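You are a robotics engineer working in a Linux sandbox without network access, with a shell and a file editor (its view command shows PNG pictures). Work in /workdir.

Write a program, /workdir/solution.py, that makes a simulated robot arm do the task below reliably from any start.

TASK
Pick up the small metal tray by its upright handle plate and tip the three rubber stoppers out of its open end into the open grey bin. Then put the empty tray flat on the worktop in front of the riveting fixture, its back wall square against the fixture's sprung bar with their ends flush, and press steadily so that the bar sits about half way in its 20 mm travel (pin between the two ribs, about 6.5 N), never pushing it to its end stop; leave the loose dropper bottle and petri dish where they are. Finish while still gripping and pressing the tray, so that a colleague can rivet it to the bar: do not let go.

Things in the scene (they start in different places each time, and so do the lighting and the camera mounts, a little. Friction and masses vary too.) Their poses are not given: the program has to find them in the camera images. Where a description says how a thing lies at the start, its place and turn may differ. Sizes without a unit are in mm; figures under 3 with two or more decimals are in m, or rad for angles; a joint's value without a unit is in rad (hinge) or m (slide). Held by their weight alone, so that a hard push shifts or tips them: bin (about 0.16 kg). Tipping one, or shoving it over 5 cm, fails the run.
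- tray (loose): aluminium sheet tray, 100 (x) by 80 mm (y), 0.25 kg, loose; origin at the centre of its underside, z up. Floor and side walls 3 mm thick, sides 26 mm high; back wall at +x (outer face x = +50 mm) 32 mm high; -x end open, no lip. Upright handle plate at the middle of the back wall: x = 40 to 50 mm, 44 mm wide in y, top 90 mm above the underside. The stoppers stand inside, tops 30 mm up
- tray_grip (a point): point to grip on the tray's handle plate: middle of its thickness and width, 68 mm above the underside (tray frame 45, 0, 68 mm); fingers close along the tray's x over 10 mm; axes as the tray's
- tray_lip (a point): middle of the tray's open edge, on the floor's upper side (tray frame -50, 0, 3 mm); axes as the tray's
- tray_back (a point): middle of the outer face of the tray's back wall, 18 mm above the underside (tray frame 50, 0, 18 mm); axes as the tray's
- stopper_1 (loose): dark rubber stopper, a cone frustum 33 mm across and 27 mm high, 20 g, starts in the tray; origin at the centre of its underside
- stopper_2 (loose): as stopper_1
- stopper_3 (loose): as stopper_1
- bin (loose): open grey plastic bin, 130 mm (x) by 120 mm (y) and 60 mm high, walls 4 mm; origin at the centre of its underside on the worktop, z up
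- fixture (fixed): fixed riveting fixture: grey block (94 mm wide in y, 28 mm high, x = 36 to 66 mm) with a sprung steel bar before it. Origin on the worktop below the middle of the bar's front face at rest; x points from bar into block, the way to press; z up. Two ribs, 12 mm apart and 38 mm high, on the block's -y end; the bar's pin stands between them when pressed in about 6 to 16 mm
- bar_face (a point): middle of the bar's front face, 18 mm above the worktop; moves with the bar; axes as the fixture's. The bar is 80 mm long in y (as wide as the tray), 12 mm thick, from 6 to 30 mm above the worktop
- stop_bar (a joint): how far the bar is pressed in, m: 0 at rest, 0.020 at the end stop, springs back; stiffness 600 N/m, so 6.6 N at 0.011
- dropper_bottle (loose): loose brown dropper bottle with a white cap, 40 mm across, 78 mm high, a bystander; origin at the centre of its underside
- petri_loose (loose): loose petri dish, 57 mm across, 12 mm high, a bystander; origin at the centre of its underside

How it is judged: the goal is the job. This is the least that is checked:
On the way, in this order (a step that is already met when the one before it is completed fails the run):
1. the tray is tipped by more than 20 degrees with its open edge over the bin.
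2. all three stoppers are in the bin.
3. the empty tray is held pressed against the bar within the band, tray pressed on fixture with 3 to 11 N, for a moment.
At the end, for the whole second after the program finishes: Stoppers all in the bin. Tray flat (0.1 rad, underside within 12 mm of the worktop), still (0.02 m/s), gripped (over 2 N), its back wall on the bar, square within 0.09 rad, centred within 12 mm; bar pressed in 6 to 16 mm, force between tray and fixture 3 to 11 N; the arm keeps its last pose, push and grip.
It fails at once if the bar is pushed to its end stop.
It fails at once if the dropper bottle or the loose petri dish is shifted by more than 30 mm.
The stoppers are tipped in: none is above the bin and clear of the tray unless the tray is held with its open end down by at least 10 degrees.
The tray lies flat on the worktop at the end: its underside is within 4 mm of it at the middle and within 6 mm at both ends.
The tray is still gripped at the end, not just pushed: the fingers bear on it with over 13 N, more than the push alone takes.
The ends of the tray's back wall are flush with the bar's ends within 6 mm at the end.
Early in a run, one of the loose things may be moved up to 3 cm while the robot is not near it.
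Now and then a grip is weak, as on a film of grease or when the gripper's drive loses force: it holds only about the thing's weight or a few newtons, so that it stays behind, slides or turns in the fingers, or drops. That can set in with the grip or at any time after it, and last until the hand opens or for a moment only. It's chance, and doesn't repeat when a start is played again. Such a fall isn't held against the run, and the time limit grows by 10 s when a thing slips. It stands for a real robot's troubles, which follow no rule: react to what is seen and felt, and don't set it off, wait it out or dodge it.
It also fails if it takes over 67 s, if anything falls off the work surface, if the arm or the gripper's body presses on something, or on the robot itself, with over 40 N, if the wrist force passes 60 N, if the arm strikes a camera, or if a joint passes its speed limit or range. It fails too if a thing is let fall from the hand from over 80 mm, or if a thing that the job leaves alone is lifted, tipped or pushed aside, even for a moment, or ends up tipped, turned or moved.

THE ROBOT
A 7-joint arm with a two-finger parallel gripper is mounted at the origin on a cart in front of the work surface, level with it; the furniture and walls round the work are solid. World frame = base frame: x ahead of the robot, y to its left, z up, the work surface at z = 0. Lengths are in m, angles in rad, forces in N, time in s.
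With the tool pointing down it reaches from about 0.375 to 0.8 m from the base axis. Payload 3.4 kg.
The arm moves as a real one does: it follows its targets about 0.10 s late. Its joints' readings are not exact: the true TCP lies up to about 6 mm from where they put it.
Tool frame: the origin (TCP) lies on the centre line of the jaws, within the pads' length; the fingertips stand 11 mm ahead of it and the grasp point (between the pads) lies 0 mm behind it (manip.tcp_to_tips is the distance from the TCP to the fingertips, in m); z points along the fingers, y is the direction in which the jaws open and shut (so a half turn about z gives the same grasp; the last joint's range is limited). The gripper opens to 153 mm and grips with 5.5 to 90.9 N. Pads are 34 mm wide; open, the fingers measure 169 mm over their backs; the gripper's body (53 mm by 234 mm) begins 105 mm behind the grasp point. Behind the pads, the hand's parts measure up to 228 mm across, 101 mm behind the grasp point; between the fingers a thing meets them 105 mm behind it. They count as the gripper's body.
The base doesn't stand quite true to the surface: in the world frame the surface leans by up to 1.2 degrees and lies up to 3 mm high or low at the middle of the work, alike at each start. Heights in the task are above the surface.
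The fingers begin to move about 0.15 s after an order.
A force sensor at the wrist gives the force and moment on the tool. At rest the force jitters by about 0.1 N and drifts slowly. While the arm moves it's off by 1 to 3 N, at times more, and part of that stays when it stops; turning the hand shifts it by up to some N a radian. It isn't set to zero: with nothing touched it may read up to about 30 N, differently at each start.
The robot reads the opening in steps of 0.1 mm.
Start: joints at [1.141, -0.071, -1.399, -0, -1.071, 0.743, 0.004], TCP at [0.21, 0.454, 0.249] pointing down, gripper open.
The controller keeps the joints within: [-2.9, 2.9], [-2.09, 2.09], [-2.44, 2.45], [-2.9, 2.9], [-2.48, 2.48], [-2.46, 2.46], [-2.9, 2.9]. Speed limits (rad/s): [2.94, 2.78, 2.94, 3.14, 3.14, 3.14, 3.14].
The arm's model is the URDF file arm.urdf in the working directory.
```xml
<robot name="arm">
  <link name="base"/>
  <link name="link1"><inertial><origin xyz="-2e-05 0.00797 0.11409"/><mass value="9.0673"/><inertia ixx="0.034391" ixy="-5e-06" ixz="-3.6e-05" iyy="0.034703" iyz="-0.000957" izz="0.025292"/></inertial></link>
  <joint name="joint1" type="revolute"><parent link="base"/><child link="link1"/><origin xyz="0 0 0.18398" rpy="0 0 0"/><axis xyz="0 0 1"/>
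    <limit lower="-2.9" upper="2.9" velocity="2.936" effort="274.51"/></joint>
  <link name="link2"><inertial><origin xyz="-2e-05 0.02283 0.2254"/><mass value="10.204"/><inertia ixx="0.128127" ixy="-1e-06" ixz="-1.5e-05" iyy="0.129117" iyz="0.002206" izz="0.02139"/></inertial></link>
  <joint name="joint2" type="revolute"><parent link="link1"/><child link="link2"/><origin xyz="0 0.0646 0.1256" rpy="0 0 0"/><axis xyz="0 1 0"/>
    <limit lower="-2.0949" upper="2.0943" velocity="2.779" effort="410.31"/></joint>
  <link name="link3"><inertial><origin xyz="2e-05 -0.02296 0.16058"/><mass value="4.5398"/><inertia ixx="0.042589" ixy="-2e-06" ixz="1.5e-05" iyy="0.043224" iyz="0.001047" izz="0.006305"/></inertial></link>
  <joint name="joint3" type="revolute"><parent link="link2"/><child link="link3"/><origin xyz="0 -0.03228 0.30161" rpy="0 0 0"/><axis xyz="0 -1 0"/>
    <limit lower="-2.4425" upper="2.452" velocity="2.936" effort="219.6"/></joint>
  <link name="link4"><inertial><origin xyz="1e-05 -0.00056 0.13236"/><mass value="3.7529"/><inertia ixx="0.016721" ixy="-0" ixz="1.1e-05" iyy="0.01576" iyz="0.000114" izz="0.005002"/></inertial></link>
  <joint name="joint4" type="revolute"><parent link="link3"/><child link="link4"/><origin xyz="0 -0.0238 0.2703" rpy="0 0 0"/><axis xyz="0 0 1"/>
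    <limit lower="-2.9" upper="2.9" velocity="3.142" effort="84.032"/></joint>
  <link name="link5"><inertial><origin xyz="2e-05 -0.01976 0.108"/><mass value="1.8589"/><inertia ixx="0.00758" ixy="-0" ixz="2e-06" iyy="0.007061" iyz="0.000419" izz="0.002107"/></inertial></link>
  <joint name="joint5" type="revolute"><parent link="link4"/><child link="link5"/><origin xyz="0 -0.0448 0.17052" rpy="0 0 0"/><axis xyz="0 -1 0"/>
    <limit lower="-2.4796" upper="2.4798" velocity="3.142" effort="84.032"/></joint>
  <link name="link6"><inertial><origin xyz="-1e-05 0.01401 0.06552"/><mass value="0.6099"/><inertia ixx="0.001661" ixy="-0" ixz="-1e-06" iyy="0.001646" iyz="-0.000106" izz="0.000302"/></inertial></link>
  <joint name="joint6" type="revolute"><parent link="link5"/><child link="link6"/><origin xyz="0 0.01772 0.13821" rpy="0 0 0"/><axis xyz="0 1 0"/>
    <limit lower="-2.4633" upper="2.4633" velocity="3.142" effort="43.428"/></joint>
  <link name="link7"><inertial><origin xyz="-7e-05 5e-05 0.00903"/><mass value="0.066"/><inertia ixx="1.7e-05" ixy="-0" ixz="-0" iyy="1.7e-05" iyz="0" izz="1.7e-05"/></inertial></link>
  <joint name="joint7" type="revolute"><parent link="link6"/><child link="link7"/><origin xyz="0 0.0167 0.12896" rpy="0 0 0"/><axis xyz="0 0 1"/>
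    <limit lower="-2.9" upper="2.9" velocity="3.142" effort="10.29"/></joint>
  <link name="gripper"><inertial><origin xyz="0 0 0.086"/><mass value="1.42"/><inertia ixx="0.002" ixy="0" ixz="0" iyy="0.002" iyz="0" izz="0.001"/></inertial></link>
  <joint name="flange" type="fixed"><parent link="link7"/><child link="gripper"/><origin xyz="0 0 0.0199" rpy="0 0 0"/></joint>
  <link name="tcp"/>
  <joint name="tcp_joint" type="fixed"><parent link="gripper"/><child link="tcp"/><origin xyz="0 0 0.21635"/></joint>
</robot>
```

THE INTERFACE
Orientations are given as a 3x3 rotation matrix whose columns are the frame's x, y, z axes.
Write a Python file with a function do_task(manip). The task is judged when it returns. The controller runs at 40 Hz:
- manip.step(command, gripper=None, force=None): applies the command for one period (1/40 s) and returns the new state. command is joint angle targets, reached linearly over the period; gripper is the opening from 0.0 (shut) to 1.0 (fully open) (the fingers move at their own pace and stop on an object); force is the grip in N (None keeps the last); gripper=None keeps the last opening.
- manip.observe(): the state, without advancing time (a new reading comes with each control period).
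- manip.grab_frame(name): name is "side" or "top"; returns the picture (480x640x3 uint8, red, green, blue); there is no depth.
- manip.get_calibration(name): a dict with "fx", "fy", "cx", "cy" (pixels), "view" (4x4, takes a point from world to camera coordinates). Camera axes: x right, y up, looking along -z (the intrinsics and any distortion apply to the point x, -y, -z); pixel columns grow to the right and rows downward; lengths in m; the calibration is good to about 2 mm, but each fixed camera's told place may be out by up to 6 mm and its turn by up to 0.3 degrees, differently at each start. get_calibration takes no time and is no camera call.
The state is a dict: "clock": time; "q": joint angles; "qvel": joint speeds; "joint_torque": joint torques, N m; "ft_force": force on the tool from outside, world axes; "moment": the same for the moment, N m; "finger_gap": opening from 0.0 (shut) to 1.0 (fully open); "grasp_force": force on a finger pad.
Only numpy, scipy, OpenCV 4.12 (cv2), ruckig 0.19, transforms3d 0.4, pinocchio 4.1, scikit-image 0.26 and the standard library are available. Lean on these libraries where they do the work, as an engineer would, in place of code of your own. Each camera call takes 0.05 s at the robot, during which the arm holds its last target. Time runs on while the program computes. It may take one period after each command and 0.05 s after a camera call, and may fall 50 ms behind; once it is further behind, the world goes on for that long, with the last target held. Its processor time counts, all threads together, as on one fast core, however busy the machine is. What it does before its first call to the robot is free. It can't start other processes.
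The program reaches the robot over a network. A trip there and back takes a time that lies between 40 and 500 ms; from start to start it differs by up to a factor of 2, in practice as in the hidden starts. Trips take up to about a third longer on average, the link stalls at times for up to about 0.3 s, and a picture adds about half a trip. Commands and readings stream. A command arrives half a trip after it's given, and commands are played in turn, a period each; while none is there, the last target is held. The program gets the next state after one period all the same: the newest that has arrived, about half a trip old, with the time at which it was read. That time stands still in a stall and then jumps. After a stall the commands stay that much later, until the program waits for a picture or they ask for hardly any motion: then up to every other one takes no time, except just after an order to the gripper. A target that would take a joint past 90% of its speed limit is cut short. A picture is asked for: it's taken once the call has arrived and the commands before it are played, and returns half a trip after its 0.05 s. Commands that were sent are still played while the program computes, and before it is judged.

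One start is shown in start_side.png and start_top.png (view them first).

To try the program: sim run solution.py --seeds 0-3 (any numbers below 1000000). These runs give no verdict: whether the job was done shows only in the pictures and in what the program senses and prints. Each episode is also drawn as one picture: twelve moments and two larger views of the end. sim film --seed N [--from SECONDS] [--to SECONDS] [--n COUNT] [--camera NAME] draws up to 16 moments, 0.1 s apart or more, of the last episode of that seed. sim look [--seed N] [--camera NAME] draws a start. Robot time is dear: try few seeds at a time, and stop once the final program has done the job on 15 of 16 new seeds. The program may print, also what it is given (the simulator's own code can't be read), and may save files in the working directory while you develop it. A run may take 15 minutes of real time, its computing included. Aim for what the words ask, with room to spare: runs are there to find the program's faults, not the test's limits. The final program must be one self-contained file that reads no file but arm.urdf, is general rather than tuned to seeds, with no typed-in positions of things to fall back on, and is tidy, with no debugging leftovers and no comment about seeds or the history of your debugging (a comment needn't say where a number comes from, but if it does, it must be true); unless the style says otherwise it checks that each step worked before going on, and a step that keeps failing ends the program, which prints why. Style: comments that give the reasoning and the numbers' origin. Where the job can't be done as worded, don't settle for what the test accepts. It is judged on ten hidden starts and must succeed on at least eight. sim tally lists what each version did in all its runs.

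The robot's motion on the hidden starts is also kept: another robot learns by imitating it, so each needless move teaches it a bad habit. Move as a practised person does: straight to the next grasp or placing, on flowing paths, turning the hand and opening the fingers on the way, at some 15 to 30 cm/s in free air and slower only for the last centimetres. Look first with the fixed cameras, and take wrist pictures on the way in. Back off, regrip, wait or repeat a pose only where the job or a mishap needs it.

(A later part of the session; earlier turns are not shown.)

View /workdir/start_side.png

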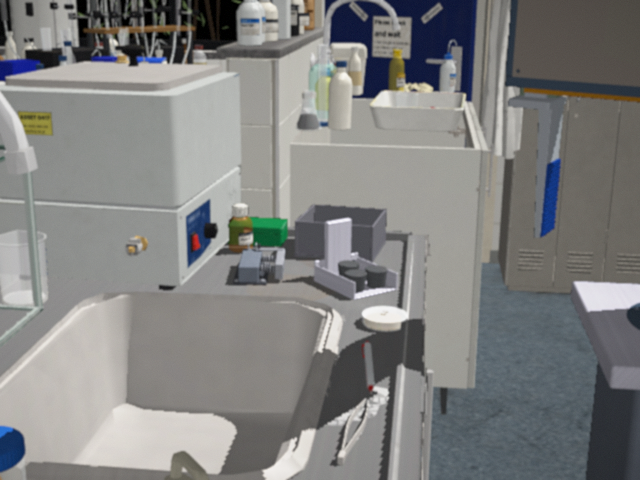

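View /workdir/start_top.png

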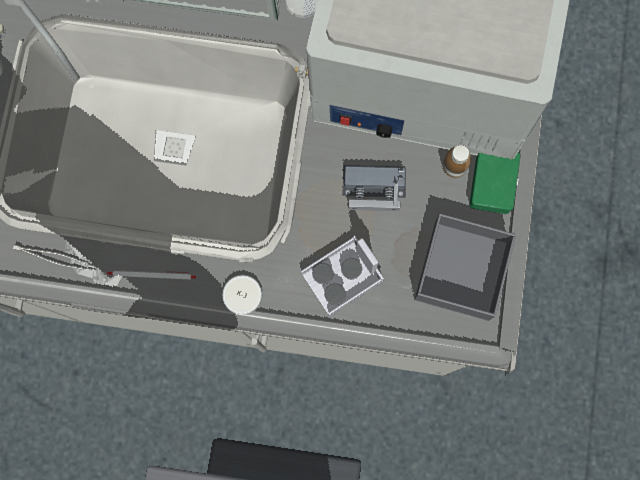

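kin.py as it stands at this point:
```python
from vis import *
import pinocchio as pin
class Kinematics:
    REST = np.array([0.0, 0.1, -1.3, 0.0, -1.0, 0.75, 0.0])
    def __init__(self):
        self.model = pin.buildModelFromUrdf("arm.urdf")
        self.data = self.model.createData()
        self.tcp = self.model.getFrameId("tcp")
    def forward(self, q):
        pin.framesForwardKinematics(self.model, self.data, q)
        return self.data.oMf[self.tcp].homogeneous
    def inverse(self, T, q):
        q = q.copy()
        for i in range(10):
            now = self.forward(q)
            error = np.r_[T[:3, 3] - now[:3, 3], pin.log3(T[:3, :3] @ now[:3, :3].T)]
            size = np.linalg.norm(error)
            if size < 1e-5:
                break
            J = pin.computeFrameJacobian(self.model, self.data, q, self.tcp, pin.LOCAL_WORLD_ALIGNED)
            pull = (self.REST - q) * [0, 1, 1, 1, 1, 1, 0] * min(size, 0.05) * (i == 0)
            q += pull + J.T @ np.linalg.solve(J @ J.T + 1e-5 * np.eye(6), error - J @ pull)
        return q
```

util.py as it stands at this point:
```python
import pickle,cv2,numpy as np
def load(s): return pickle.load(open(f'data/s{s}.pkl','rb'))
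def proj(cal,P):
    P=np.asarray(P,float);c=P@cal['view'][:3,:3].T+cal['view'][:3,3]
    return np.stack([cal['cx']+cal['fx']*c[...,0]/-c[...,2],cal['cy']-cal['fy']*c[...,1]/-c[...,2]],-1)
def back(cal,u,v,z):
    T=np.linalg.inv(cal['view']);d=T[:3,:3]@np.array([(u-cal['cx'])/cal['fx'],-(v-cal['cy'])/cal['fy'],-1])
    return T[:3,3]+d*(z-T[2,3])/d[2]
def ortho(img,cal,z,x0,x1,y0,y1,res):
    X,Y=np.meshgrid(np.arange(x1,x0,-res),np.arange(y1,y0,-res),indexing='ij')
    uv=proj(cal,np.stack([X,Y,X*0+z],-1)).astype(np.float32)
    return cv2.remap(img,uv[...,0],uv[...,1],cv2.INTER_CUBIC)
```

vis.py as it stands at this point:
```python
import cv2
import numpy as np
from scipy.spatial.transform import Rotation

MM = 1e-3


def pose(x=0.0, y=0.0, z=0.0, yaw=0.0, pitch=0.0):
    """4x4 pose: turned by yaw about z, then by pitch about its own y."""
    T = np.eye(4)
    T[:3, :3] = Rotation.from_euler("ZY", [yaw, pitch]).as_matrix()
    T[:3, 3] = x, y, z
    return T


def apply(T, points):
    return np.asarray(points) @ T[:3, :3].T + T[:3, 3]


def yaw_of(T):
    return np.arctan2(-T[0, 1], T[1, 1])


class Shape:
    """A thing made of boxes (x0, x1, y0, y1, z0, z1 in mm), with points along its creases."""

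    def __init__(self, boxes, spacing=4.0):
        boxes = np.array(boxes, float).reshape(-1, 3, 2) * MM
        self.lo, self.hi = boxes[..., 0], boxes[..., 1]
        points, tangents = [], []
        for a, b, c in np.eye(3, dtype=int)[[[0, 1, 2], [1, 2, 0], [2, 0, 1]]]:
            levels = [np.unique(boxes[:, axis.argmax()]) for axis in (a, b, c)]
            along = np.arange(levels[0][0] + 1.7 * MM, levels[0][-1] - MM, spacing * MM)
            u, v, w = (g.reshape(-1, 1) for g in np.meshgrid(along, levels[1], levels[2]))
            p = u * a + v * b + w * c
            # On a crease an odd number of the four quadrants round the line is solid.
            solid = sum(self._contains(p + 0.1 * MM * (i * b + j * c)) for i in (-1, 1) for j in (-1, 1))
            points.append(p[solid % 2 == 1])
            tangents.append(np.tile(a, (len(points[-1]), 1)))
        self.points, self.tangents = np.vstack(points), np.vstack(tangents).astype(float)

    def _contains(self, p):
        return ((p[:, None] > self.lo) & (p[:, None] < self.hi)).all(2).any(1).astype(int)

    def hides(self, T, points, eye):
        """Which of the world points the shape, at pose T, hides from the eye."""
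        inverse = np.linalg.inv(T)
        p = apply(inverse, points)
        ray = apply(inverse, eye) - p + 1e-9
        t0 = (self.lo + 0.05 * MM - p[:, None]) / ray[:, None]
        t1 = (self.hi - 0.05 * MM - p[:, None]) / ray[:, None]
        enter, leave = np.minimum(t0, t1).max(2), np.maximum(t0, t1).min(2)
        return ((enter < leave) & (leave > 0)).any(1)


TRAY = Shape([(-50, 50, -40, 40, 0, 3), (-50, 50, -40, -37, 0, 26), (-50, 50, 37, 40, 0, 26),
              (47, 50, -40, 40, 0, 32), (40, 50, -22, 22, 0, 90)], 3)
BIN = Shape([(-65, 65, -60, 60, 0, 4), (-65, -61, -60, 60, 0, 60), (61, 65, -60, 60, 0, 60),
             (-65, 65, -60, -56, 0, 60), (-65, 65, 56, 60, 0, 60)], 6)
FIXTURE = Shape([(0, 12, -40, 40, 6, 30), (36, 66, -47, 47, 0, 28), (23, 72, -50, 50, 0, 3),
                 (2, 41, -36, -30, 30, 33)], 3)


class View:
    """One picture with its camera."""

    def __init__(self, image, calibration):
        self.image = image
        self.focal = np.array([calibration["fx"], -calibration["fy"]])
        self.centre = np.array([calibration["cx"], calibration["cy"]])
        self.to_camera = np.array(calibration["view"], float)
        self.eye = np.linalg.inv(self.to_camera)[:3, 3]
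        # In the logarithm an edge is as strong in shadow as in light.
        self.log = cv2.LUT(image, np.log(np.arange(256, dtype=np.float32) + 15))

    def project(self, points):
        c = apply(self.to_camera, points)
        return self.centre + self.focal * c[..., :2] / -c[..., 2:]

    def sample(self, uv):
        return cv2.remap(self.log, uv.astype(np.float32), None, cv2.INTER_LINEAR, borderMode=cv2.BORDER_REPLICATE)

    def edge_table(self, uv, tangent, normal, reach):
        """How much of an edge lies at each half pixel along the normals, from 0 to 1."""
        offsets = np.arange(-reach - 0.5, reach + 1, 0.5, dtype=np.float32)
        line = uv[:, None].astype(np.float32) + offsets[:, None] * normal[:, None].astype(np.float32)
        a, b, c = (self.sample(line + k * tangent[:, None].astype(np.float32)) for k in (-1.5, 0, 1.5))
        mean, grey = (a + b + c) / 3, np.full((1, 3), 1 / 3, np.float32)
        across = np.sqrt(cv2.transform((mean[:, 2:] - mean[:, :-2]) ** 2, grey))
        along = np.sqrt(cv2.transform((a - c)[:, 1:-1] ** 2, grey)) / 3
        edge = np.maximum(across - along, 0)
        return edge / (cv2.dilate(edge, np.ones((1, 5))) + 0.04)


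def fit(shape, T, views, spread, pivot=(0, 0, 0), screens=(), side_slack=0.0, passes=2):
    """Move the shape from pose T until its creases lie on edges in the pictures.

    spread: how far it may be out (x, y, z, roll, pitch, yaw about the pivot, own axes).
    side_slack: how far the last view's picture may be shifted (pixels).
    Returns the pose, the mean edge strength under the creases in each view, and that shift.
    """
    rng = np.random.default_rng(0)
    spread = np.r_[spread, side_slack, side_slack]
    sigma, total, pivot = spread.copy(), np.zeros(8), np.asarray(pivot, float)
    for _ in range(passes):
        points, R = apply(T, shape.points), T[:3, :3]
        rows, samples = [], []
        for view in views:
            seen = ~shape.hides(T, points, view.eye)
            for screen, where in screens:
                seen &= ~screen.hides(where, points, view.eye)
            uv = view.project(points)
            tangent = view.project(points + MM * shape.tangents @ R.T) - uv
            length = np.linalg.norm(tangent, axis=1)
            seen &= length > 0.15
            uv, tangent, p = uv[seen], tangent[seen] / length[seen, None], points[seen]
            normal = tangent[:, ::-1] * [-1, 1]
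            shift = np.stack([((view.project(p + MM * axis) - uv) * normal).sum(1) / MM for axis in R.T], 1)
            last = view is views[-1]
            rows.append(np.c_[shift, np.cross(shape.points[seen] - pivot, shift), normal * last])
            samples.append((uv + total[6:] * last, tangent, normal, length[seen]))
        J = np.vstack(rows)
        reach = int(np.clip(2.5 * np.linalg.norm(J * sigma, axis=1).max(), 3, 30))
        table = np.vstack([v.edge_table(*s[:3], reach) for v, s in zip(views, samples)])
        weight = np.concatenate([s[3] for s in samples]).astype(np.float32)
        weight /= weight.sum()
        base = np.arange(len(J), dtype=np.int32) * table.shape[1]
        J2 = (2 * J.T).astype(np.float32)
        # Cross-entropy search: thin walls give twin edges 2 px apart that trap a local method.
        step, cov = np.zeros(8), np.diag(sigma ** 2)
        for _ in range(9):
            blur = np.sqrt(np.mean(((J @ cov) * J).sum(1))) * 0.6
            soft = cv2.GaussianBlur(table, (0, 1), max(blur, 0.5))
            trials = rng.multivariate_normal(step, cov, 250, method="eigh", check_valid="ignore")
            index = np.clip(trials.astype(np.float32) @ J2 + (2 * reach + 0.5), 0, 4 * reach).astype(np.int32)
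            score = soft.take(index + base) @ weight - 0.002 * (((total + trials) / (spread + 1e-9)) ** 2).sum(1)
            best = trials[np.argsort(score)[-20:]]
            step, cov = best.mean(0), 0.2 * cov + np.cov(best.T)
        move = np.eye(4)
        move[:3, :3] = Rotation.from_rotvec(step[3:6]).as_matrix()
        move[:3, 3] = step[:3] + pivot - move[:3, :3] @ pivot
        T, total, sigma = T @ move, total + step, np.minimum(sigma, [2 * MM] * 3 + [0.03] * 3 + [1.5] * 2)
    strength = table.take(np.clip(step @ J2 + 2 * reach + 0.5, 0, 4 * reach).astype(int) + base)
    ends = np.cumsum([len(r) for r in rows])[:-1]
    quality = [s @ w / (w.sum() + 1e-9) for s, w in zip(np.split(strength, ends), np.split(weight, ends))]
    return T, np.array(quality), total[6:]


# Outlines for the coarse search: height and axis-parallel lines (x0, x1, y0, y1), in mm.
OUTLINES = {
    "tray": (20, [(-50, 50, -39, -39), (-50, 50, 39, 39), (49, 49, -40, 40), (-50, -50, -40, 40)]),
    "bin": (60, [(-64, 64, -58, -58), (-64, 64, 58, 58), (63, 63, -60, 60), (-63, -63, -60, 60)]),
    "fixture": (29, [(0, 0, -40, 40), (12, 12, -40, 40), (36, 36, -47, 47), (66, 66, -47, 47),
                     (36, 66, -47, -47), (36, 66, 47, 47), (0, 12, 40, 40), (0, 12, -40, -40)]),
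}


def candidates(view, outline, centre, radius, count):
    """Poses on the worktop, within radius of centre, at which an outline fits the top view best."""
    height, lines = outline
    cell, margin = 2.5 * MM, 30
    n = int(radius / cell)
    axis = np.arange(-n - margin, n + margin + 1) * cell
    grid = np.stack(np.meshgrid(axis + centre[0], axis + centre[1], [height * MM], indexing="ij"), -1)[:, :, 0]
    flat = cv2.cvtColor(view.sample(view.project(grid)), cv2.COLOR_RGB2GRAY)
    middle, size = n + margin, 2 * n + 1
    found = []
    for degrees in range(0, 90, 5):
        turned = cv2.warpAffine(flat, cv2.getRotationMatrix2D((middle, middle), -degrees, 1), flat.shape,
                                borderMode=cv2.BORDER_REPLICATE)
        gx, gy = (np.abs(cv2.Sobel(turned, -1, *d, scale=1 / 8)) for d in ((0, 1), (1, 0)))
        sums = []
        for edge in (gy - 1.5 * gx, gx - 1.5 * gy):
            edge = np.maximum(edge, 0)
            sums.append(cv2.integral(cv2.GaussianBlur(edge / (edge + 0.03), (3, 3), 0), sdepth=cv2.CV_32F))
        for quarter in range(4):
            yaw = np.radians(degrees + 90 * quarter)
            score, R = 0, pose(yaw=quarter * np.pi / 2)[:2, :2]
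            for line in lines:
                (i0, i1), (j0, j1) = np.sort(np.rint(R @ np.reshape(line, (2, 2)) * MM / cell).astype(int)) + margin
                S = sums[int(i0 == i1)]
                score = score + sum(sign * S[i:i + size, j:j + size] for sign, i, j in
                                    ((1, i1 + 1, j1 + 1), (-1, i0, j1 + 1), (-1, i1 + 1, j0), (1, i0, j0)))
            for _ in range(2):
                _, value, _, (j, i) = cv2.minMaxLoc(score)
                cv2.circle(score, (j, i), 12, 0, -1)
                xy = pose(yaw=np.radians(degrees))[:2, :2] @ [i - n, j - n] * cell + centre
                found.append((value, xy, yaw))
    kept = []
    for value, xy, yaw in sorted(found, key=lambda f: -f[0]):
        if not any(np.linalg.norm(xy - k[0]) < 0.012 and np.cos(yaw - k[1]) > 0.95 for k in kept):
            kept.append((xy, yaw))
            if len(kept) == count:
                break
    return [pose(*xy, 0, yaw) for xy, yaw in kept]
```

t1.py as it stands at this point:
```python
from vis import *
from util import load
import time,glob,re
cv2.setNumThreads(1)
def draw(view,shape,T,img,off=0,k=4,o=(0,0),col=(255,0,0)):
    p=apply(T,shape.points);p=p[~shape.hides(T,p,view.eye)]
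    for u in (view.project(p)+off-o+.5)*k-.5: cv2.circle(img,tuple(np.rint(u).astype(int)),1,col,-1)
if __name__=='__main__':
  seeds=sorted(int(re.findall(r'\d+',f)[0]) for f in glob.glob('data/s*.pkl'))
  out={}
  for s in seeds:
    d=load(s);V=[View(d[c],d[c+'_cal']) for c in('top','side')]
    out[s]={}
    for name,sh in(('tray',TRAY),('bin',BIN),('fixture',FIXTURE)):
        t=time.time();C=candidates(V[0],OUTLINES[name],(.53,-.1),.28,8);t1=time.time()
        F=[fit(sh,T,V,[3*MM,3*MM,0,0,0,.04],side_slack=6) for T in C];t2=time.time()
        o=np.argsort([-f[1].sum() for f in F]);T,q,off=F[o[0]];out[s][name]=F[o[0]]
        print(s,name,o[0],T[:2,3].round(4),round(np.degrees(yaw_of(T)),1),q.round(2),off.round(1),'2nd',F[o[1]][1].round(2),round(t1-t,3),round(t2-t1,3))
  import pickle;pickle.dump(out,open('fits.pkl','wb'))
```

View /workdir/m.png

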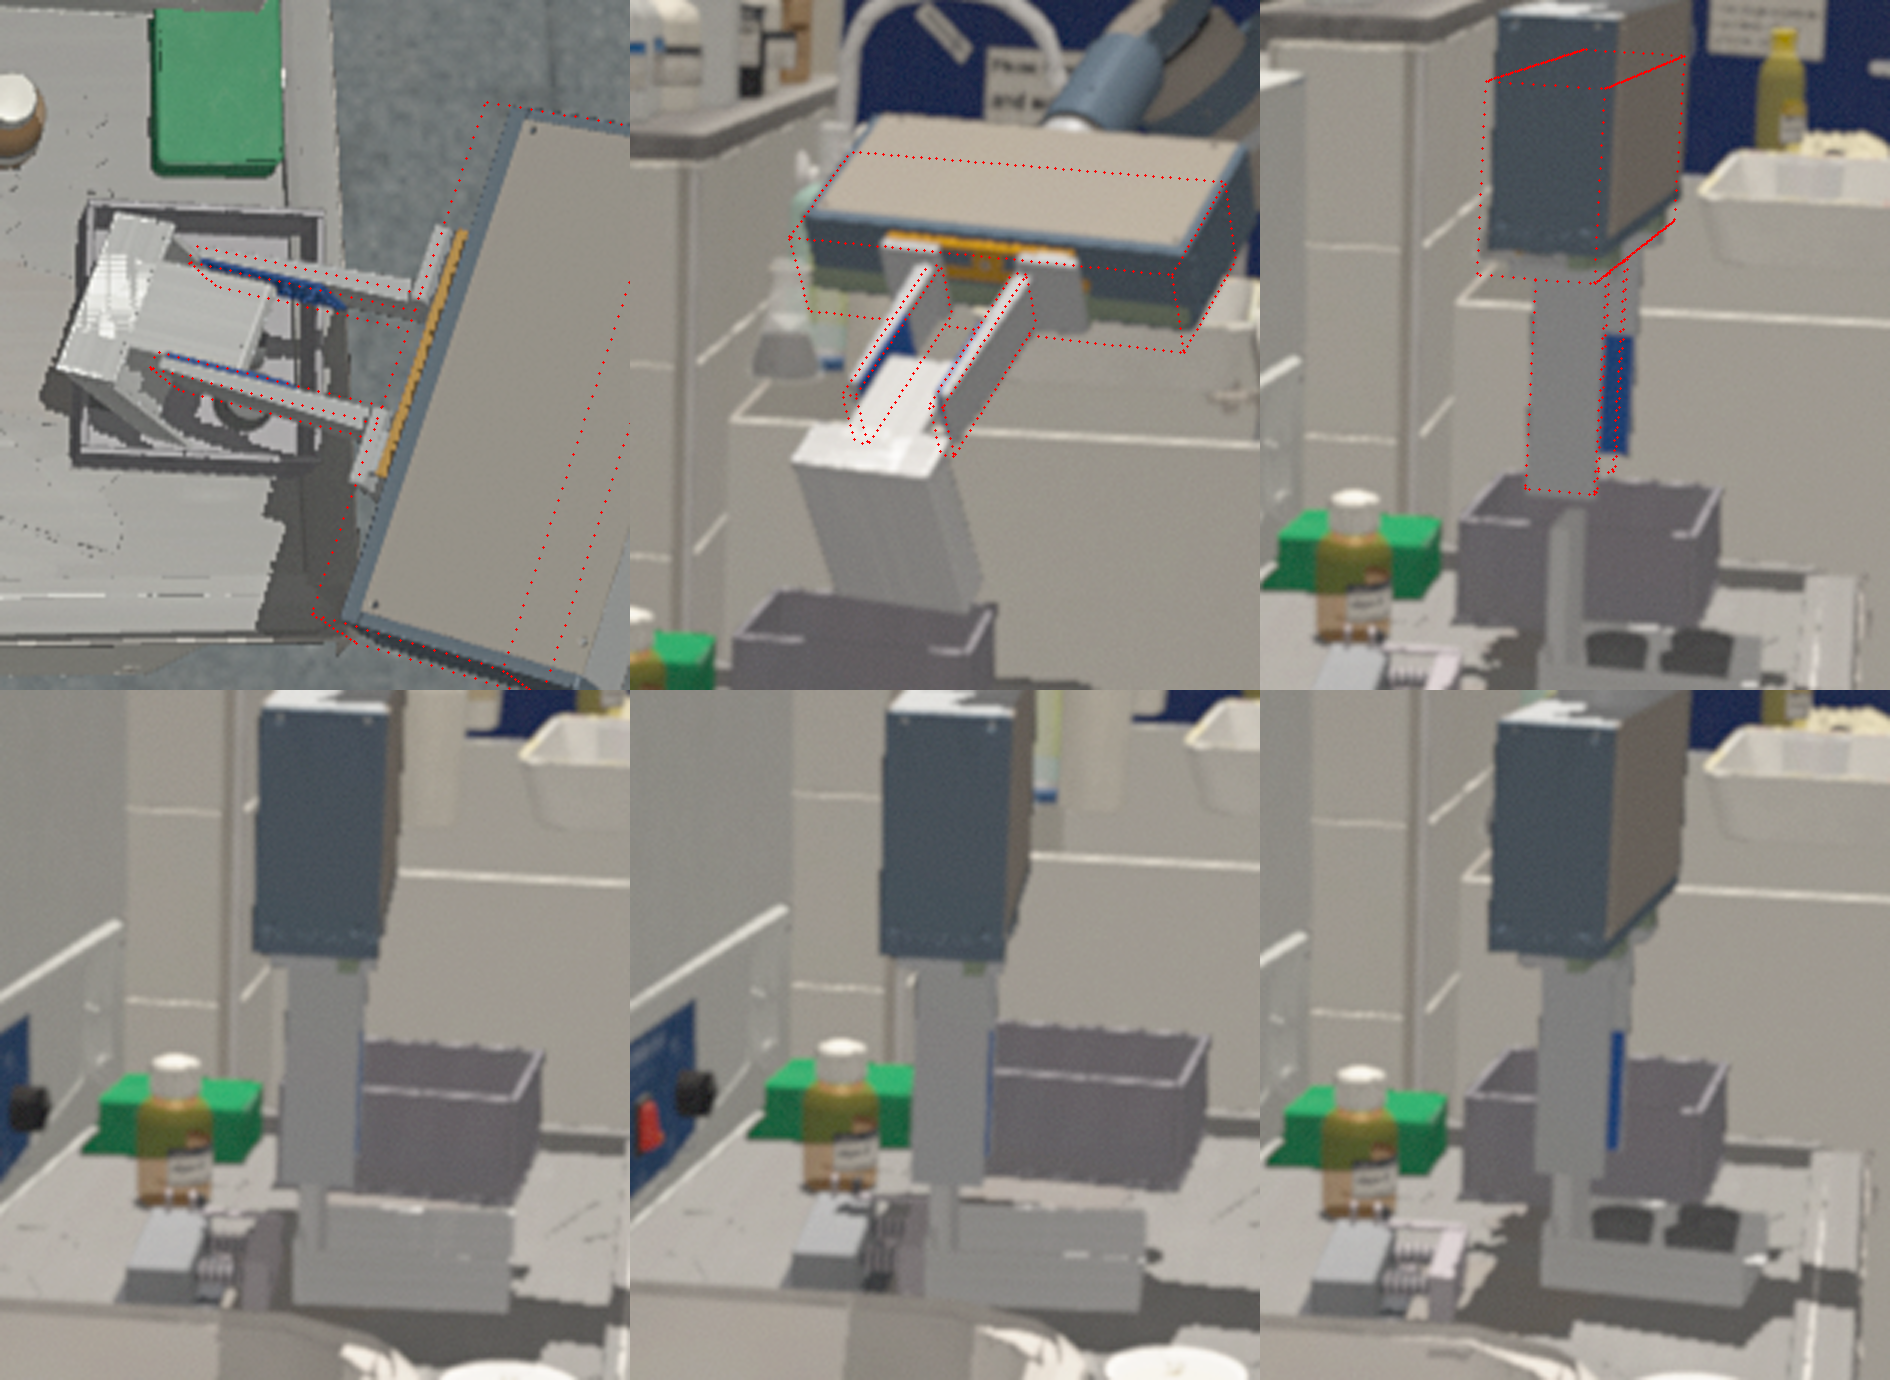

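```bash
cd /workdir; cat > t4.py <<'E'
from t1 import *
from kin import Kinematics
import pickle
np.set_printoptions(precision=2,suppress=True)
F=pickle.load(open('fits.pkl','rb'));rows=[];tilt={'tray':[],'bin':[],'fixture':[]}
for s in F:
    if s==44:continue
    d=load(s);V=[View(d[c],d[c+'_cal']) for c in('top','side')]
    off=np.median([F[s][n][2] for n in F[s]],0);V[1].centre=V[1].centre+off
    r=[]
    for n,sh,pv in(('tray',TRAY,(0,0,.02)),('bin',BIN,(0,0,.03)),('fixture',FIXTURE,(.035,0,.02))):
        T,q,o=fit(sh,F[s][n][0],V,[2*MM,2*MM,0,0,0,.02],side_slack=2)
        p=apply(T,pv);dz=-(o[1]+off[1])*np.linalg.norm(p-V[1].eye)/899/.96
        r.append([p[0],p[1],dz])
        T2,_,_=fit(sh,T,V,[2*MM,2*MM,0,.02,.02,.02],pivot=pv,side_slack=2);tilt[n].append(-T2[:2,2])
    rows.append(r)
R=np.array(rows);D=(R-R.mean(1,keepdims=True)).reshape(-1,3)
c=np.linalg.lstsq(D[:,:2],D[:,2],rcond=None)[0];print('slope',c*1e3,np.degrees(c),'res mm',(D[:,2]-D[:,:2]@c).std()*1e3,'mean',R.mean((0,1))*1e3,R[...,2].mean(1).std()*1e3)
for n in tilt:print(n,np.mean(tilt[n],0)*1e3,np.std(tilt[n],0)*1e3)
log,pics,_=pickle.load(open('ex.pkl','rb'));K=Kinematics();DOWN=np.diag([-1.,1,-1,1])
def hand(p,g):
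    hx,hy,z0,z1,ins,cz0,cz1,cy,cx=p
    return Shape([(-hx+.3,hx-.3,-hy,hy,z0,z1),(-hx,hx,-hy+ins,hy-ins,z0+ins,z1-ins),(-17,17,g,g+8,-11,cz0),(-17,17,-g-8,-g,-11,cz0),(-cx,cx,g,g+cy,cz0,cz1),(-cx,cx,-g-cy,-g,cz0,cz1)],5)
VV={t:[View(pics[t][c],pics[t][c+'_cal']) for c in('top','side')] for t in pics}
def sc(p,pr=False):
    tot=0
    for t,g in(('tipped',22),('hover',46),('grasp',22),('over',22),('low',22)):
        H=K.forward(pics[t]['q'])@DOWN;both=t=='tipped'
        T,q,_=fit(hand(p,g),H,VV[t] if both else VV[t][1:],[5*MM,5*MM*both,5*MM,0,0,0],side_slack=0 if not both else 2)
        tot+=q.sum()*(1+both)
        if pr:print(t,(T-H)[:3,3]*1e3,q)
    return tot
p=np.array([26.5,117,115,216,5,101,109,37,20.]);b=sc(p,1)
for st in(3,1.5,1):
    for i in range(2,9):
        for sg in(1,-1):
            while True:
                p2=p.copy();p2[i]+=sg*st;v=sc(p2)
                if v>b+.003:p,b=p2,v
                else:break
print(p,b);sc(p,1)
E
OMP_NUM_THREADS=1 python t4.py
```

```text
slope [-17.76   1.99] [-1.02  0.11] res mm 1.0450947959806598 mean [ 533.29 -142.75   -1.89] 4.589360407207634
tray [-11.98  -5.36] [3.98 7.47]
bin [-14.38  -8.1 ] [3.75 7.36]
fixture [-3.74 -4.97] [4.7  6.65]
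tipped [-0.26 -3.11  4.33] [0.35 0.52]
hover [-3.91  0.31  3.15] [0.57]
grasp [-3.87  0.3   3.16] [0.56]
over [-2.01 -5.17  2.78] [0.43]
low [-3.02 -0.2   2.45] [0.54]
[ 26.5 117.  112.  214.5   0.5 100.5 107.5  37.   20. ] 4.184594
tipped [-0.92 -3.54  6.06] [0.45 0.55]
hover [-3.98  0.31  4.87] [0.58]
grasp [-3.88  0.31  4.64] [0.57]
over [-2.05 -5.27  4.32] [0.46]
low [-3.08 -0.21  4.  ] [0.59]
```

```bash
cd /workdir; cat > solution.py <<'E'
"""Tip the stoppers out of the tray into the bin, then press the tray against the fixture's bar.

The grip. The jaws close across the handle plate's 44 mm width, not over its 10 mm thickness.
The other way the gripper's body would reach 117 mm past the plate, into the water bath that
stands as little as 100 mm behind the bar. This way the jaws also centre the tray sideways.

The seeing. Things are box models whose creases are fitted to edges in the two pictures. The top
camera's frame is the reference; the side camera and the arm are each tied to it by a measured
offset. With the hand upright the arm hides the tray from above, so the arm's sideways offset,
which decides whether the ends come out flush, is measured while the hand leans out to pour.

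All poses are 4x4 matrices in the bench frame (the world frame, leant to lie in the worktop).
A hand pose has its origin at the TCP and z pointing back up the fingers, as the tray's does.
"""
from collections import deque

import cv2
import numpy as np
import pinocchio as pin
from scipy.spatial.transform import Rotation

cv2.setNumThreads(1)

MM = 1e-3
PERIOD = 1 / 40


# ---------------------------------------------------------------------------------- geometry

def pose(x=0.0, y=0.0, z=0.0, yaw=0.0, pitch=0.0, roll=0.0):
    T = np.eye(4)
    T[:3, :3] = pin.rpy.rpyToMatrix(roll, pitch, yaw)
    T[:3, 3] = x, y, z
    return T


def apply(T, points):
    return np.asarray(points) @ T[:3, :3].T + T[:3, 3]


def between(A, B):
    """Pose B as seen from pose A."""
    return np.linalg.solve(A, B)


def about(point, turn):
    """The turn, made about a point instead of the origin."""
    return pose(*point) @ turn @ pose(*-np.asarray(point))


def yaw_of(T):
    """Heading taken from the y axis, which stays level when a pose pitches."""
    return np.arctan2(-T[0, 1], T[1, 1])


def pitch_of(T):
    return np.arctan2(-T[2, 0], T[2, 2])


def wrap(angle):
    return (angle + np.pi) % (2 * np.pi) - np.pi


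def at_height(T, z):
    """The pose stood upright at height z."""
    return pose(T[0, 3], T[1, 3], z, yaw_of(T))


def overlap(A, a, B, b):
    """Whether rectangles a and b (x0, x1, y0, y1), at poses A and B, overlap in plan."""
    plans = [apply(T, [(r[i], r[j], 0) for i, j in ((0, 2), (1, 2), (1, 3), (0, 3))])[:, :2] / MM
             for T, r in ((A, a), (B, b))]
    return cv2.intersectConvexConvex(*np.float32(plans))[0] > 0


class Shape:
    """A thing made of boxes (x0, x1, y0, y1, z0, z1 in mm), with points along its creases."""

    def __init__(self, boxes, spacing):
        boxes = np.array(boxes, float).reshape(-1, 3, 2) * MM
        self.lo, self.hi = boxes[..., 0], boxes[..., 1]
        points, tangents = [], []
        for a, b, c in np.eye(3)[[[0, 1, 2], [1, 2, 0], [2, 0, 1]]]:
            levels = [np.unique(boxes[:, axis.argmax()]) for axis in (a, b, c)]
            along = np.arange(levels[0][0] + 1.7 * MM, levels[0][-1] - MM, spacing * MM)
            u, v, w = (g.reshape(-1, 1) for g in np.meshgrid(along, levels[1], levels[2]))
            p = u * a + v * b + w * c
            # On a crease an odd number of the four quadrants round the line is solid.
            solid = sum(self.contains(p + 0.1 * MM * (i * b + j * c)) for i in (-1, 1) for j in (-1, 1))
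            points.append(p[solid % 2 == 1])
            tangents.append(np.tile(a, (len(points[-1]), 1)))
        self.points, self.tangents = np.vstack(points), np.vstack(tangents)

    def contains(self, p):
        return ((p[:, None] > self.lo) & (p[:, None] < self.hi)).all(2).any(1).astype(int)

    def covers(self, T, point, margin=0.0):
        """Whether the point lies within the shape's footprint when that is at pose T."""
        p = apply(np.linalg.inv(T), point)[:2]
        return bool(np.all((p > self.lo.min(0)[:2] - margin) & (p < self.hi.max(0)[:2] + margin)))

    def hides(self, T, points, eye):
        """Which of the points the shape, at pose T, hides from the eye."""
        inverse = np.linalg.inv(T)
        p = apply(inverse, points).T
        ray = apply(inverse, eye)[:, None] - p + 1e-9
        # The boxes are shrunk a hair so that their own creases don't count as hidden.
        t0 = (self.lo[..., None] + 0.05 * MM - p) / ray
        t1 = (self.hi[..., None] - 0.05 * MM - p) / ray
        enter, leave = np.minimum(t0, t1).max(1), np.maximum(t0, t1).min(1)
        return ((enter < leave) & (leave > 0)).any(0)


def hand_shape(gap):
    """The gripper's body, carriages and fingers at a gap in mm (data sheet and pictures)."""
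    g = gap / 2
    return Shape([(-26.5, 26.5, -117, 117, 112.5, 215), (-17, 17, g, g + 8, -11, 101),
                  (-17, 17, -g - 8, -g, -11, 101), (-20, 20, g, g + 37, 101, 108),
                  (-20, 20, -g - 37, -g, 101, 108)], 5)


# ------------------------------------------------------------------------------- the set-up

# The worktop's lean is the same at every start. It falls 15 mm/m along x and 6 mm/m along y,
# as averaged from camera fits over two dozen starts and checked by touch.
BENCH = pose(0, 0, 5.6 * MM, pitch=0.015, roll=-0.006)
# The worktop within the arm's reach between the sink and the bench's end: centre and half side.
WORK_CENTRE, WORK_RADIUS = (0.53, -0.13), 0.22
BATH_X = 0.69                 # the water bath's face is at x = 0.70 to 0.72 (triangulated)

# Sizes are the task's; the fixture's base plate and pin arm are measured from pictures.
TRAY = Shape([(-50, 50, -40, 40, 0, 3), (-50, 50, -40, -37, 0, 26), (-50, 50, 37, 40, 0, 26),
              (47, 50, -40, 40, 0, 32), (40, 50, -22, 22, 0, 90)], 3)
BIN = Shape([(-65, 65, -60, 60, 0, 4), (-65, -61, -60, 60, 0, 60), (61, 65, -60, 60, 0, 60),
             (-65, 65, -60, -56, 0, 60), (-65, 65, 56, 60, 0, 60)], 6)
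FIXTURE = Shape([(0, 12, -40, 40, 6, 30), (36, 66, -47, 47, 0, 28), (23, 72, -50, 50, 0, 3),
                 (2, 41, -36, -30, 30, 33)], 3)
# What stands out from above, for the coarse search: height and lines (x0, x1, y0, y1) in mm.
OUTLINES = {
    TRAY: (24, [(-50, 50, -39, -39), (-50, 50, 39, 39), (49, 49, -40, 40), (-50, -50, -40, 40)]),
    BIN: (60, [(-64, 64, -58, -58), (-64, 64, 58, 58), (63, 63, -60, 60), (-63, -63, -60, 60)]),
    FIXTURE: (29, [(0, 0, -40, 40), (12, 12, -40, 40), (36, 36, -47, 47), (66, 66, -47, 47),
                   (36, 66, -47, -47), (36, 66, 47, 47), (0, 12, 40, 40), (0, 12, -40, -40)]),
}

FULL_GAP = 153 * MM
PLATE_WIDTH = 44 * MM
OPEN_GAP = 84 * MM            # 20 mm a side: more than the camera and arm errors together
HAND_OPEN, HAND_SHUT = hand_shape(OPEN_GAP / MM), hand_shape(PLATE_WIDTH / MM)
GRIP_POINT = np.array([45, 0, 72]) * MM  # high enough for the fingertips to clear the bin's rim
FIRM_GRIP = 70.0              # N; the pads' friction has to hold the press's 0.35 N m
LIGHT_GRIP = 14.0             # N; carries the tray, but lets it yield if it lands too soon

CARRY_HEIGHT = 100 * MM       # underside; clears the 78 mm bottle and the 60 mm bin
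# The tray pours towards -y. Towards the robot the elbow would fold past its range, away from
# it the hand would hit the bath, and towards +y it would block the top camera.
POUR_HEADING = np.radians(80)
POUR_TILT = np.radians(60)    # the stoppers leave at 40 to 50 degrees
POUR_HEIGHT = 70 * MM         # lip; 10 mm above the rim
BAR_STIFFNESS = 600.0         # N/m
PRESS_DEPTH = 6.5 / BAR_STIFFNESS

FAST, NEAR, SLOW = 0.28, 0.12, 0.025  # m/s: free air, beside things, in contact
TURN_RATE, TILT_RATE = 2.0, 0.85      # rad/s
WRIST_RANGE = 2.84            # of the last joint's 2.9 rad


class Mishap(Exception):
    """A step did not work; it is worth putting right and trying again."""


class GiveUp(Exception):
    """The job can't be carried on."""


# ------------------------------------------------------------------------------------ vision

class View:
    """One picture with its camera; shift (pixels) corrects the camera's told aim."""

    LOG = np.log(np.arange(256, dtype=np.float32) + 15)

    def __init__(self, image, calibration, shift=(0.0, 0.0)):
        self.focal = np.array([calibration["fx"], -calibration["fy"]])
        self.centre = np.array([calibration["cx"], calibration["cy"]]) + shift
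        self.to_camera = np.asarray(calibration["view"], float) @ BENCH
        self.eye = np.linalg.inv(self.to_camera)[:3, 3]
        # In the logarithm an edge is as strong in shadow as in light.
        self.log = cv2.LUT(np.ascontiguousarray(image), self.LOG)

    def project(self, points):
        c = apply(self.to_camera, points)
        return self.centre + self.focal * c[..., :2] / -c[..., 2:]

    def sample(self, uv):
        return cv2.remap(self.log, uv.astype(np.float32), None, cv2.INTER_LINEAR,
                         borderMode=cv2.BORDER_REPLICATE)

    def patch(self, T, xs, ys):
        """The picture laid onto a grid in the xy plane of pose T; rows run along x."""
        grid = np.stack(np.meshgrid(xs, ys, [0.0], indexing="ij"), -1)[:, :, 0]
        return self.sample(self.project(apply(T, grid)))

    def edge_table(self, uv, tangent, normal, reach):
        """How much of an edge (0 to 1) lies at each half pixel along the normals."""
        uv, tangent, normal = (np.float32(v[:, None]) for v in (uv, tangent, normal))
        line = uv + np.arange(-reach - 0.5, reach + 1, 0.5, dtype=np.float32)[:, None] * normal
        a, b, c = (self.sample(line + k * tangent) for k in (-1.5, 0, 1.5))
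        mean, grey = (a + b + c) / 3, np.full((1, 3), 1 / 3, np.float32)
        across = np.sqrt(cv2.transform((mean[:, 2:] - mean[:, :-2]) ** 2, grey))
        along = np.sqrt(cv2.transform((a - c)[:, 1:-1] ** 2, grey)) / 3
        edge = np.maximum(across - along, 0)
        # Dividing by the local peak keeps one glaring edge from outvoting the faint ones.
        return edge / (cv2.dilate(edge, np.ones((1, 5))) + 0.04)


def fit(shape, T, views, shift_mm, turn=(0, 0, 0), pivot=(0, 0, 0), screens=(), slack=0.0, passes=2):
    """Move the shape from pose T until its creases lie on edges in the views.

    shift_mm and turn say how far it may be out, along and about its own axes at the pivot;
    slack, how many pixels the last view's aim may be out. screens are (shape, pose) pairs in
    the way. Returns the pose, the mean edge strength under the creases and the aim's error.
    """
    rng = np.random.default_rng(0)
    spread = np.r_[np.multiply(shift_mm, MM), turn, slack, slack]
    sigma, total = spread, np.zeros(8)
    for _ in range(passes):
        points, R = apply(T, shape.points), T[:3, :3]
        rows, samples, weights = [], [], []
        for view in views:
            seen = ~np.any([s.hides(where, points, view.eye) for s, where in [(shape, T), *screens]], 0)
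            uv = view.project(points)
            tangent = view.project(points + MM * shape.tangents @ R.T) - uv
            length = np.linalg.norm(tangent, axis=1)
            seen &= (length > 0.15) & np.all((uv > 0) & (uv < view.log.shape[1::-1]), 1)
            if not seen.any():
                return T, 0.0, total[6:]
            uv, tangent = uv[seen], tangent[seen] / length[seen, None]
            normal, last = tangent[:, ::-1] * [-1, 1], view is views[-1]
            # How far each point moves across its edge, in pixels, per unit of each unknown.
            slide = np.stack([((view.project(points[seen] + MM * axis) - uv) * normal).sum(1) / MM
                              for axis in R.T], 1)
            rows.append(np.c_[slide, np.cross(shape.points[seen] - pivot, slide), normal * last])
            samples.append((uv + total[6:] * last, tangent, normal))
            weights.append(length[seen])
        J, weight = np.vstack(rows), np.float32(np.concatenate(weights))
        weight /= weight.sum()
        reach = int(np.clip(2.5 * np.linalg.norm(J * sigma, axis=1).max(), 3, 30))
        table = np.vstack([v.edge_table(*s, reach) for v, s in zip(views, samples)])
        row_start, cells = np.arange(len(J), dtype=np.int32) * table.shape[1], np.float32(2 * J.T)

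        def strength(steps, edges):
            column = np.clip(np.float32(steps) @ cells + (2 * reach + 0.5), 0, 4 * reach)
            return edges.take(column.astype(np.int32) + row_start) @ weight

        # Cross-entropy search, because thin walls give twin edges that trap a local method.
        step, cov = np.zeros(8), np.diag(sigma ** 2)
        for _ in range(9):
            blur = max(0.6 * np.sqrt(((J @ cov) * J).sum(1).mean()), 0.5)
            trials = rng.multivariate_normal(step, cov, 250, method="eigh", check_valid="ignore")
            score = strength(trials, cv2.GaussianBlur(table, (0, 1), blur))
            score -= 0.002 * (((total + trials) / (spread + 1e-9)) ** 2).sum(1)
            best = trials[np.argsort(score)[-20:]]
            step, cov = best.mean(0), 0.2 * cov + np.cov(best.T)
        move = np.eye(4)
        move[:3, :3] = Rotation.from_rotvec(step[3:6]).as_matrix()
        T, total = T @ pose(*step[:3]) @ about(pivot, move), total + step
        sigma = np.minimum(sigma, [2 * MM] * 3 + [0.03] * 3 + [1.5] * 2)
    return T, float(strength(step, table)), total[6:]


def best_fit(shape, guesses, views, *spread, **options):
    """Try each guess briefly and finish the most promising."""
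    rough = max((fit(shape, T, views, *spread, passes=1, **options) for T in guesses), key=lambda f: f[1])
    return fit(shape, rough[0], views, *spread, **options)


def candidates(top, shape, count, taken=()):
    """Upright poses, outside the taken (shape, pose) pairs, at which the outline fits best."""
    height, lines = OUTLINES[shape]
    cell, margin = 2.5 * MM, 30
    n = int(WORK_RADIUS / cell)
    middle, size = n + margin, 2 * n + 1
    axis = np.arange(-middle, middle + 1) * cell
    flat = top.patch(pose(*WORK_CENTRE, height * MM), axis, axis).mean(2)
    found = []
    for degrees in range(0, 90, 5):
        # With the picture turned, the outline's lines are sums along rows and columns.
        turned = cv2.warpAffine(flat, cv2.getRotationMatrix2D((middle, middle), -degrees, 1),
                                flat.shape, borderMode=cv2.BORDER_REPLICATE)
        gx, gy = (np.abs(cv2.Sobel(turned, -1, *d, scale=1 / 8)) for d in ((0, 1), (1, 0)))
        edges = np.maximum(gy - 1.5 * gx, 0), np.maximum(gx - 1.5 * gy, 0)
        sums = [cv2.integral(cv2.GaussianBlur(e / (e + 0.03), (3, 3), 0), sdepth=cv2.CV_32F) for e in edges]
        frame = pose(*WORK_CENTRE, 0, np.radians(degrees))
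        for quarter in range(4):
            score, turn = 0, pose(yaw=quarter * np.pi / 2)
            for line in lines:
                ends = turn[:2, :2] @ np.reshape(line, (2, 2)) * MM / cell
                (i0, i1), (j0, j1) = np.sort(np.rint(ends).astype(int)) + margin
                S = sums[int(i0 == i1)]
                for sign, i, j in ((1, i1 + 1, j1 + 1), (-1, i0, j1 + 1), (-1, i1 + 1, j0), (1, i0, j0)):
                    score = score + sign * S[i:i + size, j:j + size]
            for _ in range(3):
                _, value, _, (j, i) = cv2.minMaxLoc(score)
                cv2.circle(score, (j, i), 16, 0, -1)
                found.append((value, frame @ pose((i - n) * cell, (j - n) * cell) @ turn))
    kept = []
    for _, T in sorted(found, key=lambda f: -f[0]):
        repeat = any(np.linalg.norm(T[:2, 3] - K[:2, 3]) < 12 * MM and T[:2, 0] @ K[:2, 0] > 0.95 for K in kept)
        if not repeat and not any(s.covers(where, T[:3, 3], 25 * MM) for s, where in taken):
            kept.append(T)
            if len(kept) == count:
                break
    return kept


def find_stoppers(top):
    """Places of the dark, grey, roundish blobs 33 mm across, standing or lying, best first."""
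    cell, margin, height = 1.5 * MM, 14, 25 * MM
    n = int(WORK_RADIUS / cell)
    axis = np.arange(-n - margin, n + margin + 1) * cell
    colour = top.patch(pose(*WORK_CENTRE, height), axis, axis)
    grey, size = colour.mean(2), 2 * n + 1
    gx, gy = (cv2.Sobel(grey, -1, *d, scale=1 / 8) for d in ((0, 1), (1, 0)))
    ring = 0
    for angle in np.arange(24) * np.pi / 12:
        c, s = np.cos(angle), np.sin(angle)
        outward = np.maximum(gx * np.float32(c) + gy * np.float32(s) - 0.5 * np.abs(gy * np.float32(c) - gx * np.float32(s)), 0)
        outward /= outward + 0.02
        corners = [np.rint(margin + r * MM / cell * np.array([c, s])).astype(int) for r in (14.5, 16, 17.5)]
        ring = ring + np.max([outward[i:i + size, j:j + size] for i, j in corners], 0) / 24
    inner = np.s_[margin:-margin, margin:-margin]
    core = cv2.blur(colour, (11, 11))[inner]
    brightest = cv2.dilate(grey, cv2.getStructuringElement(cv2.MORPH_ELLIPSE, (13, 13)))[inner]
    ring *= (brightest < np.median(grey) + 0.05) & (np.ptp(core, axis=2) < 0.25)
    ring[axis[margin:-margin] + WORK_CENTRE[0] > BATH_X] = 0
    places = []
    for _ in range(6):
        _, value, _, (j, i) = cv2.minMaxLoc(ring)
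        cv2.circle(ring, (j, i), 16, 0, -1)
        places.append((value, np.array([WORK_CENTRE[0] + (i - n) * cell, WORK_CENTRE[1] + (j - n) * cell, 0])))
    return places
E
cat > t5.py <<'E'
from solution import *
from util import load
import time,glob,re,pickle
np.set_printoptions(precision=2,suppress=True,linewidth=200)
seeds=sorted(int(re.findall(r'\d+',f)[0]) for f in glob.glob('data/s*.pkl'))
for s in seeds:
    d=load(s);t=time.time();V=[View(d[c],d[c+'_cal']) for c in('top','side')]
    B,qb,off=best_fit(BIN,candidates(V[0],BIN,4),V,(3,3,0),(0,0,.04),slack=6);V[1].centre+=off
    X,qf,o2=best_fit(FIXTURE,candidates(V[0],FIXTURE,3,[(BIN,B)]),V,(3,3,0),(0,0,.04),slack=2)
    C=candidates(V[0],TRAY,8,[(BIN,B),(FIXTURE,X)])
    T,qt,o3=best_fit(TRAY,C,V,(3,3,0),(0,0,.04),slack=2);t1=time.time()
    rank=np.argmin([np.abs(c-T).sum() for c in C])
    S=find_stoppers(V[0]);t2=time.time()
    print(s,rank,round(np.degrees(yaw_of(T))),np.array([qb,qf,qt]),o2.round(1),o3.round(1),X[1,3].round(4),[(round(v,2),'T' if TRAY.covers(T,p) else 'B' if BIN.covers(B,p) else 'F' if FIXTURE.covers(X,p) else str(p[:2])) for v,p in S[:5]],round(t1-t,2),round(t2-t1,3))
log,pics,_=pickle.load(open('ex.pkl','rb'))
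for t in('tipped','low','end'):print(t,[(round(v,2),p[:2]) for v,p in find_stoppers(View(pics[t]['top'],pics[t]['top_cal']))])
E
OMP_NUM_THREADS=1 python t5.py
```

```text
0 1 -61 [0.64 0.59 0.55] [0.6 0.5] [0.5 1.2] -0.1139 [(0.92, 'T'), (0.88, 'T'), (0.84, 'T'), (0.7, 'F'), (0.56, '[ 0.6  -0.33]')] 0.57 0.035
1 0 -48 [0.61 0.51 0.56] [ 0.5 -2.2] [-0.4 -1. ] -0.0652 [(0.89, 'T'), (0.88, 'T'), (0.85, 'T'), (0.69, 'F'), (0.68, '[ 0.65 -0.22]')] 0.4 0.03
2 0 -33 [0.58 0.57 0.58] [0.7 0.1] [ 0.4 -0.8] -0.0521 [(0.9, 'T'), (0.82, 'T'), (0.72, 'F'), (0.71, 'T'), (0.68, '[ 0.55 -0.3 ]')] 0.4 0.037
3 5 -5 [0.64 0.52 0.59] [-1.1  0.1] [-0.2 -1.9] -0.0544 [(0.95, 'T'), (0.94, 'T'), (0.94, 'T'), (0.68, 'F'), (0.62, 'F')] 0.4 0.027
4 0 70 [0.64 0.53 0.62] [0.3 0.2] [ 0.1 -0.2] -0.054 [(0.92, 'T'), (0.92, 'T'), (0.91, 'T'), (0.7, 'F'), (0.59, 'B')] 0.38 0.033
5 1 -81 [0.66 0.59 0.56] [ 0.9 -1.4] [-0.2 -2.4] -0.0732 [(0.93, 'T'), (0.91, 'T'), (0.84, 'T'), (0.67, 'F'), (0.67, 'F')] 0.41 0.035
6 1 -95 [0.59 0.53 0.51] [-0.4 -0.7] [-0.9  0.5] -0.079 [(0.91, 'T'), (0.91, 'T'), (0.86, 'T'), (0.66, '[ 0.66 -0.23]'), (0.66, 'B')] 0.39 0.036
7 3 6 [0.69 0.56 0.63] [-0.5  0.4] [ 0.4 -2.3] -0.0738 [(0.94, 'T'), (0.93, 'T'), (0.92, 'T'), (0.71, 'F'), (0.59, 'F')] 0.39 0.037
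8 3 69 [0.63 0.52 0.6 ] [ 0.  -1.7] [ 0.2 -2.9] -0.0674 [(0.92, 'T'), (0.92, 'T'), (0.9, 'T'), (0.7, 'F'), (0.6, 'F')] 0.41 0.031
9 1 37 [0.63 0.51 0.54] [ 0.3 -1.4] [-0.2 -1.5] -0.1308 [(0.91, 'T'), (0.88, 'T'), (0.88, 'T'), (0.74, 'B'), (0.72, 'F')] 0.4 0.033
10 1 -28 [0.59 0.48 0.6 ] [ 0.5 -0.8] [ 0.7 -2. ] -0.0495 [(0.93, 'T'), (0.93, 'T'), (0.91, 'T'), (0.61, 'F'), (0.57, 'B')] 0.39 0.027
11 0 -106 [0.55 0.53 0.55] [-0.6 -0. ] [-0.4 -1. ] -0.0566 [(0.92, 'T'), (0.9, 'T'), (0.87, 'T'), (0.78, 'F'), (0.66, '[ 0.5  -0.13]')] 0.33 0.029
12 0 82 [0.69 0.58 0.62] [ 1.5 -1.2] [0.9 0.1] -0.0877 [(0.93, 'T'), (0.93, 'T'), (0.88, 'T'), (0.68, 'F'), (0.66, '[0.36 0.05]')] 0.32 0.029
13 0 163 [0.6  0.55 0.58] [ 1.7 -1.7] [ 1.  -3.3] -0.131 [(0.94, 'T'), (0.94, 'T'), (0.94, 'T'), (0.64, 'F'), (0.6, 'B')] 0.4 0.031
20 1 -92 [0.57 0.53 0.55] [ 0.2 -0.5] [-0.5 -0.6] -0.1317 [(0.93, 'T'), (0.84, 'T'), (0.83, 'T'), (0.78, 'F'), (0.77, '[ 0.45 -0.  ]')] 0.4 0.03
21 1 -169 [0.62 0.58 0.61] [ 1.8 -1. ] [ 1.1 -2.4] -0.1152 [(0.9, 'T'), (0.89, 'T'), (0.85, 'T'), (0.72, 'F'), (0.7, 'B')] 0.42 0.035
23 1 -20 [0.57 0.58 0.65] [ 0.3 -0. ] [ 0.9 -0.9] -0.1386 [(0.88, 'T'), (0.87, 'T'), (0.85, 'T'), (0.81, 'F'), (0.68, 'B')] 0.41 0.03
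24 0 129 [0.63 0.52 0.57] [ 0.2 -1.8] [-2.  -0.1] -0.037 [(0.91, 'T'), (0.84, '[ 0.44 -0.03]'), (0.81, 'T'), (0.72, '[ 0.59 -0.18]'), (0.71, 'B')] 0.42 0.03
25 1 -103 [0.61 0.53 0.57] [-0.3 -1.3] [-0.3 -1.5] -0.1205 [(0.85, 'T'), (0.81, 'T'), (0.78, 'T'), (0.76, 'F'), (0.69, '[ 0.4  -0.02]')] 0.44 0.037
28 0 138 [0.66 0.55 0.56] [ 0.1 -1.4] [-0.1 -2.1] -0.1145 [(0.93, 'T'), (0.86, 'T'), (0.83, '[ 0.44 -0.13]'), (0.8, 'F'), (0.71, 'B')] 0.43 0.029
30 1 128 [0.6  0.55 0.49] [-1.5 -0.1] [0.4 1.5] -0.0799 [(0.91, 'T'), (0.87, 'T'), (0.82, 'T'), (0.74, 'F'), (0.71, '[ 0.61 -0.26]')] 0.42 0.029
44 0 8 [0.6  0.49 0.59] [ 0.6 -0.9] [ 0.2 -2. ] -0.0561 [(0.9, 'T'), (0.88, 'T'), (0.81, 'F'), (0.8, 'T'), (0.7, '[ 0.61 -0.31]')] 0.42 0.033
52 1 -1 [0.56 0.56 0.64] [-0.9  0.2] [-0.5  0. ] -0.0616 [(0.9, 'T'), (0.89, 'T'), (0.88, 'T'), (0.8, 'F'), (0.57, '[ 0.66 -0.26]')] 0.4 0.027
56 1 41 [0.56 0.54 0.6 ] [ 0.6 -0. ] [ 0.3 -0.6] -0.0933 [(0.9, 'T'), (0.87, 'T'), (0.84, 'T'), (0.77, 'F'), (0.7, 'B')] 0.41 0.028
tipped [(0.7, array([ 0.48, -0.31])), (0.67, array([ 0.59, -0.07])), (0.63, array([ 0.49, -0.24])), (0.61, array([ 0.49, -0.28])), (0.58, array([ 0.59, -0.04])), (0.58, array([ 0.38, -0.33]))]
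low [(0.9, array([ 0.49, -0.32])), (0.89, array([ 0.5 , -0.25])), (0.79, array([ 0.52, -0.31])), (0.73, array([ 0.46, -0.11])), (0.66, array([ 0.59, -0.21])), (0.63, array([ 0.57, -0.18]))]
end [(0.9, array([ 0.49, -0.32])), (0.89, array([ 0.5 , -0.25])), (0.79, array([ 0.52, -0.31])), (0.71, array([ 0.47, -0.11])), (0.66, array([ 0.62, -0.21])), (0.61, array([ 0.62, -0.15]))]
```

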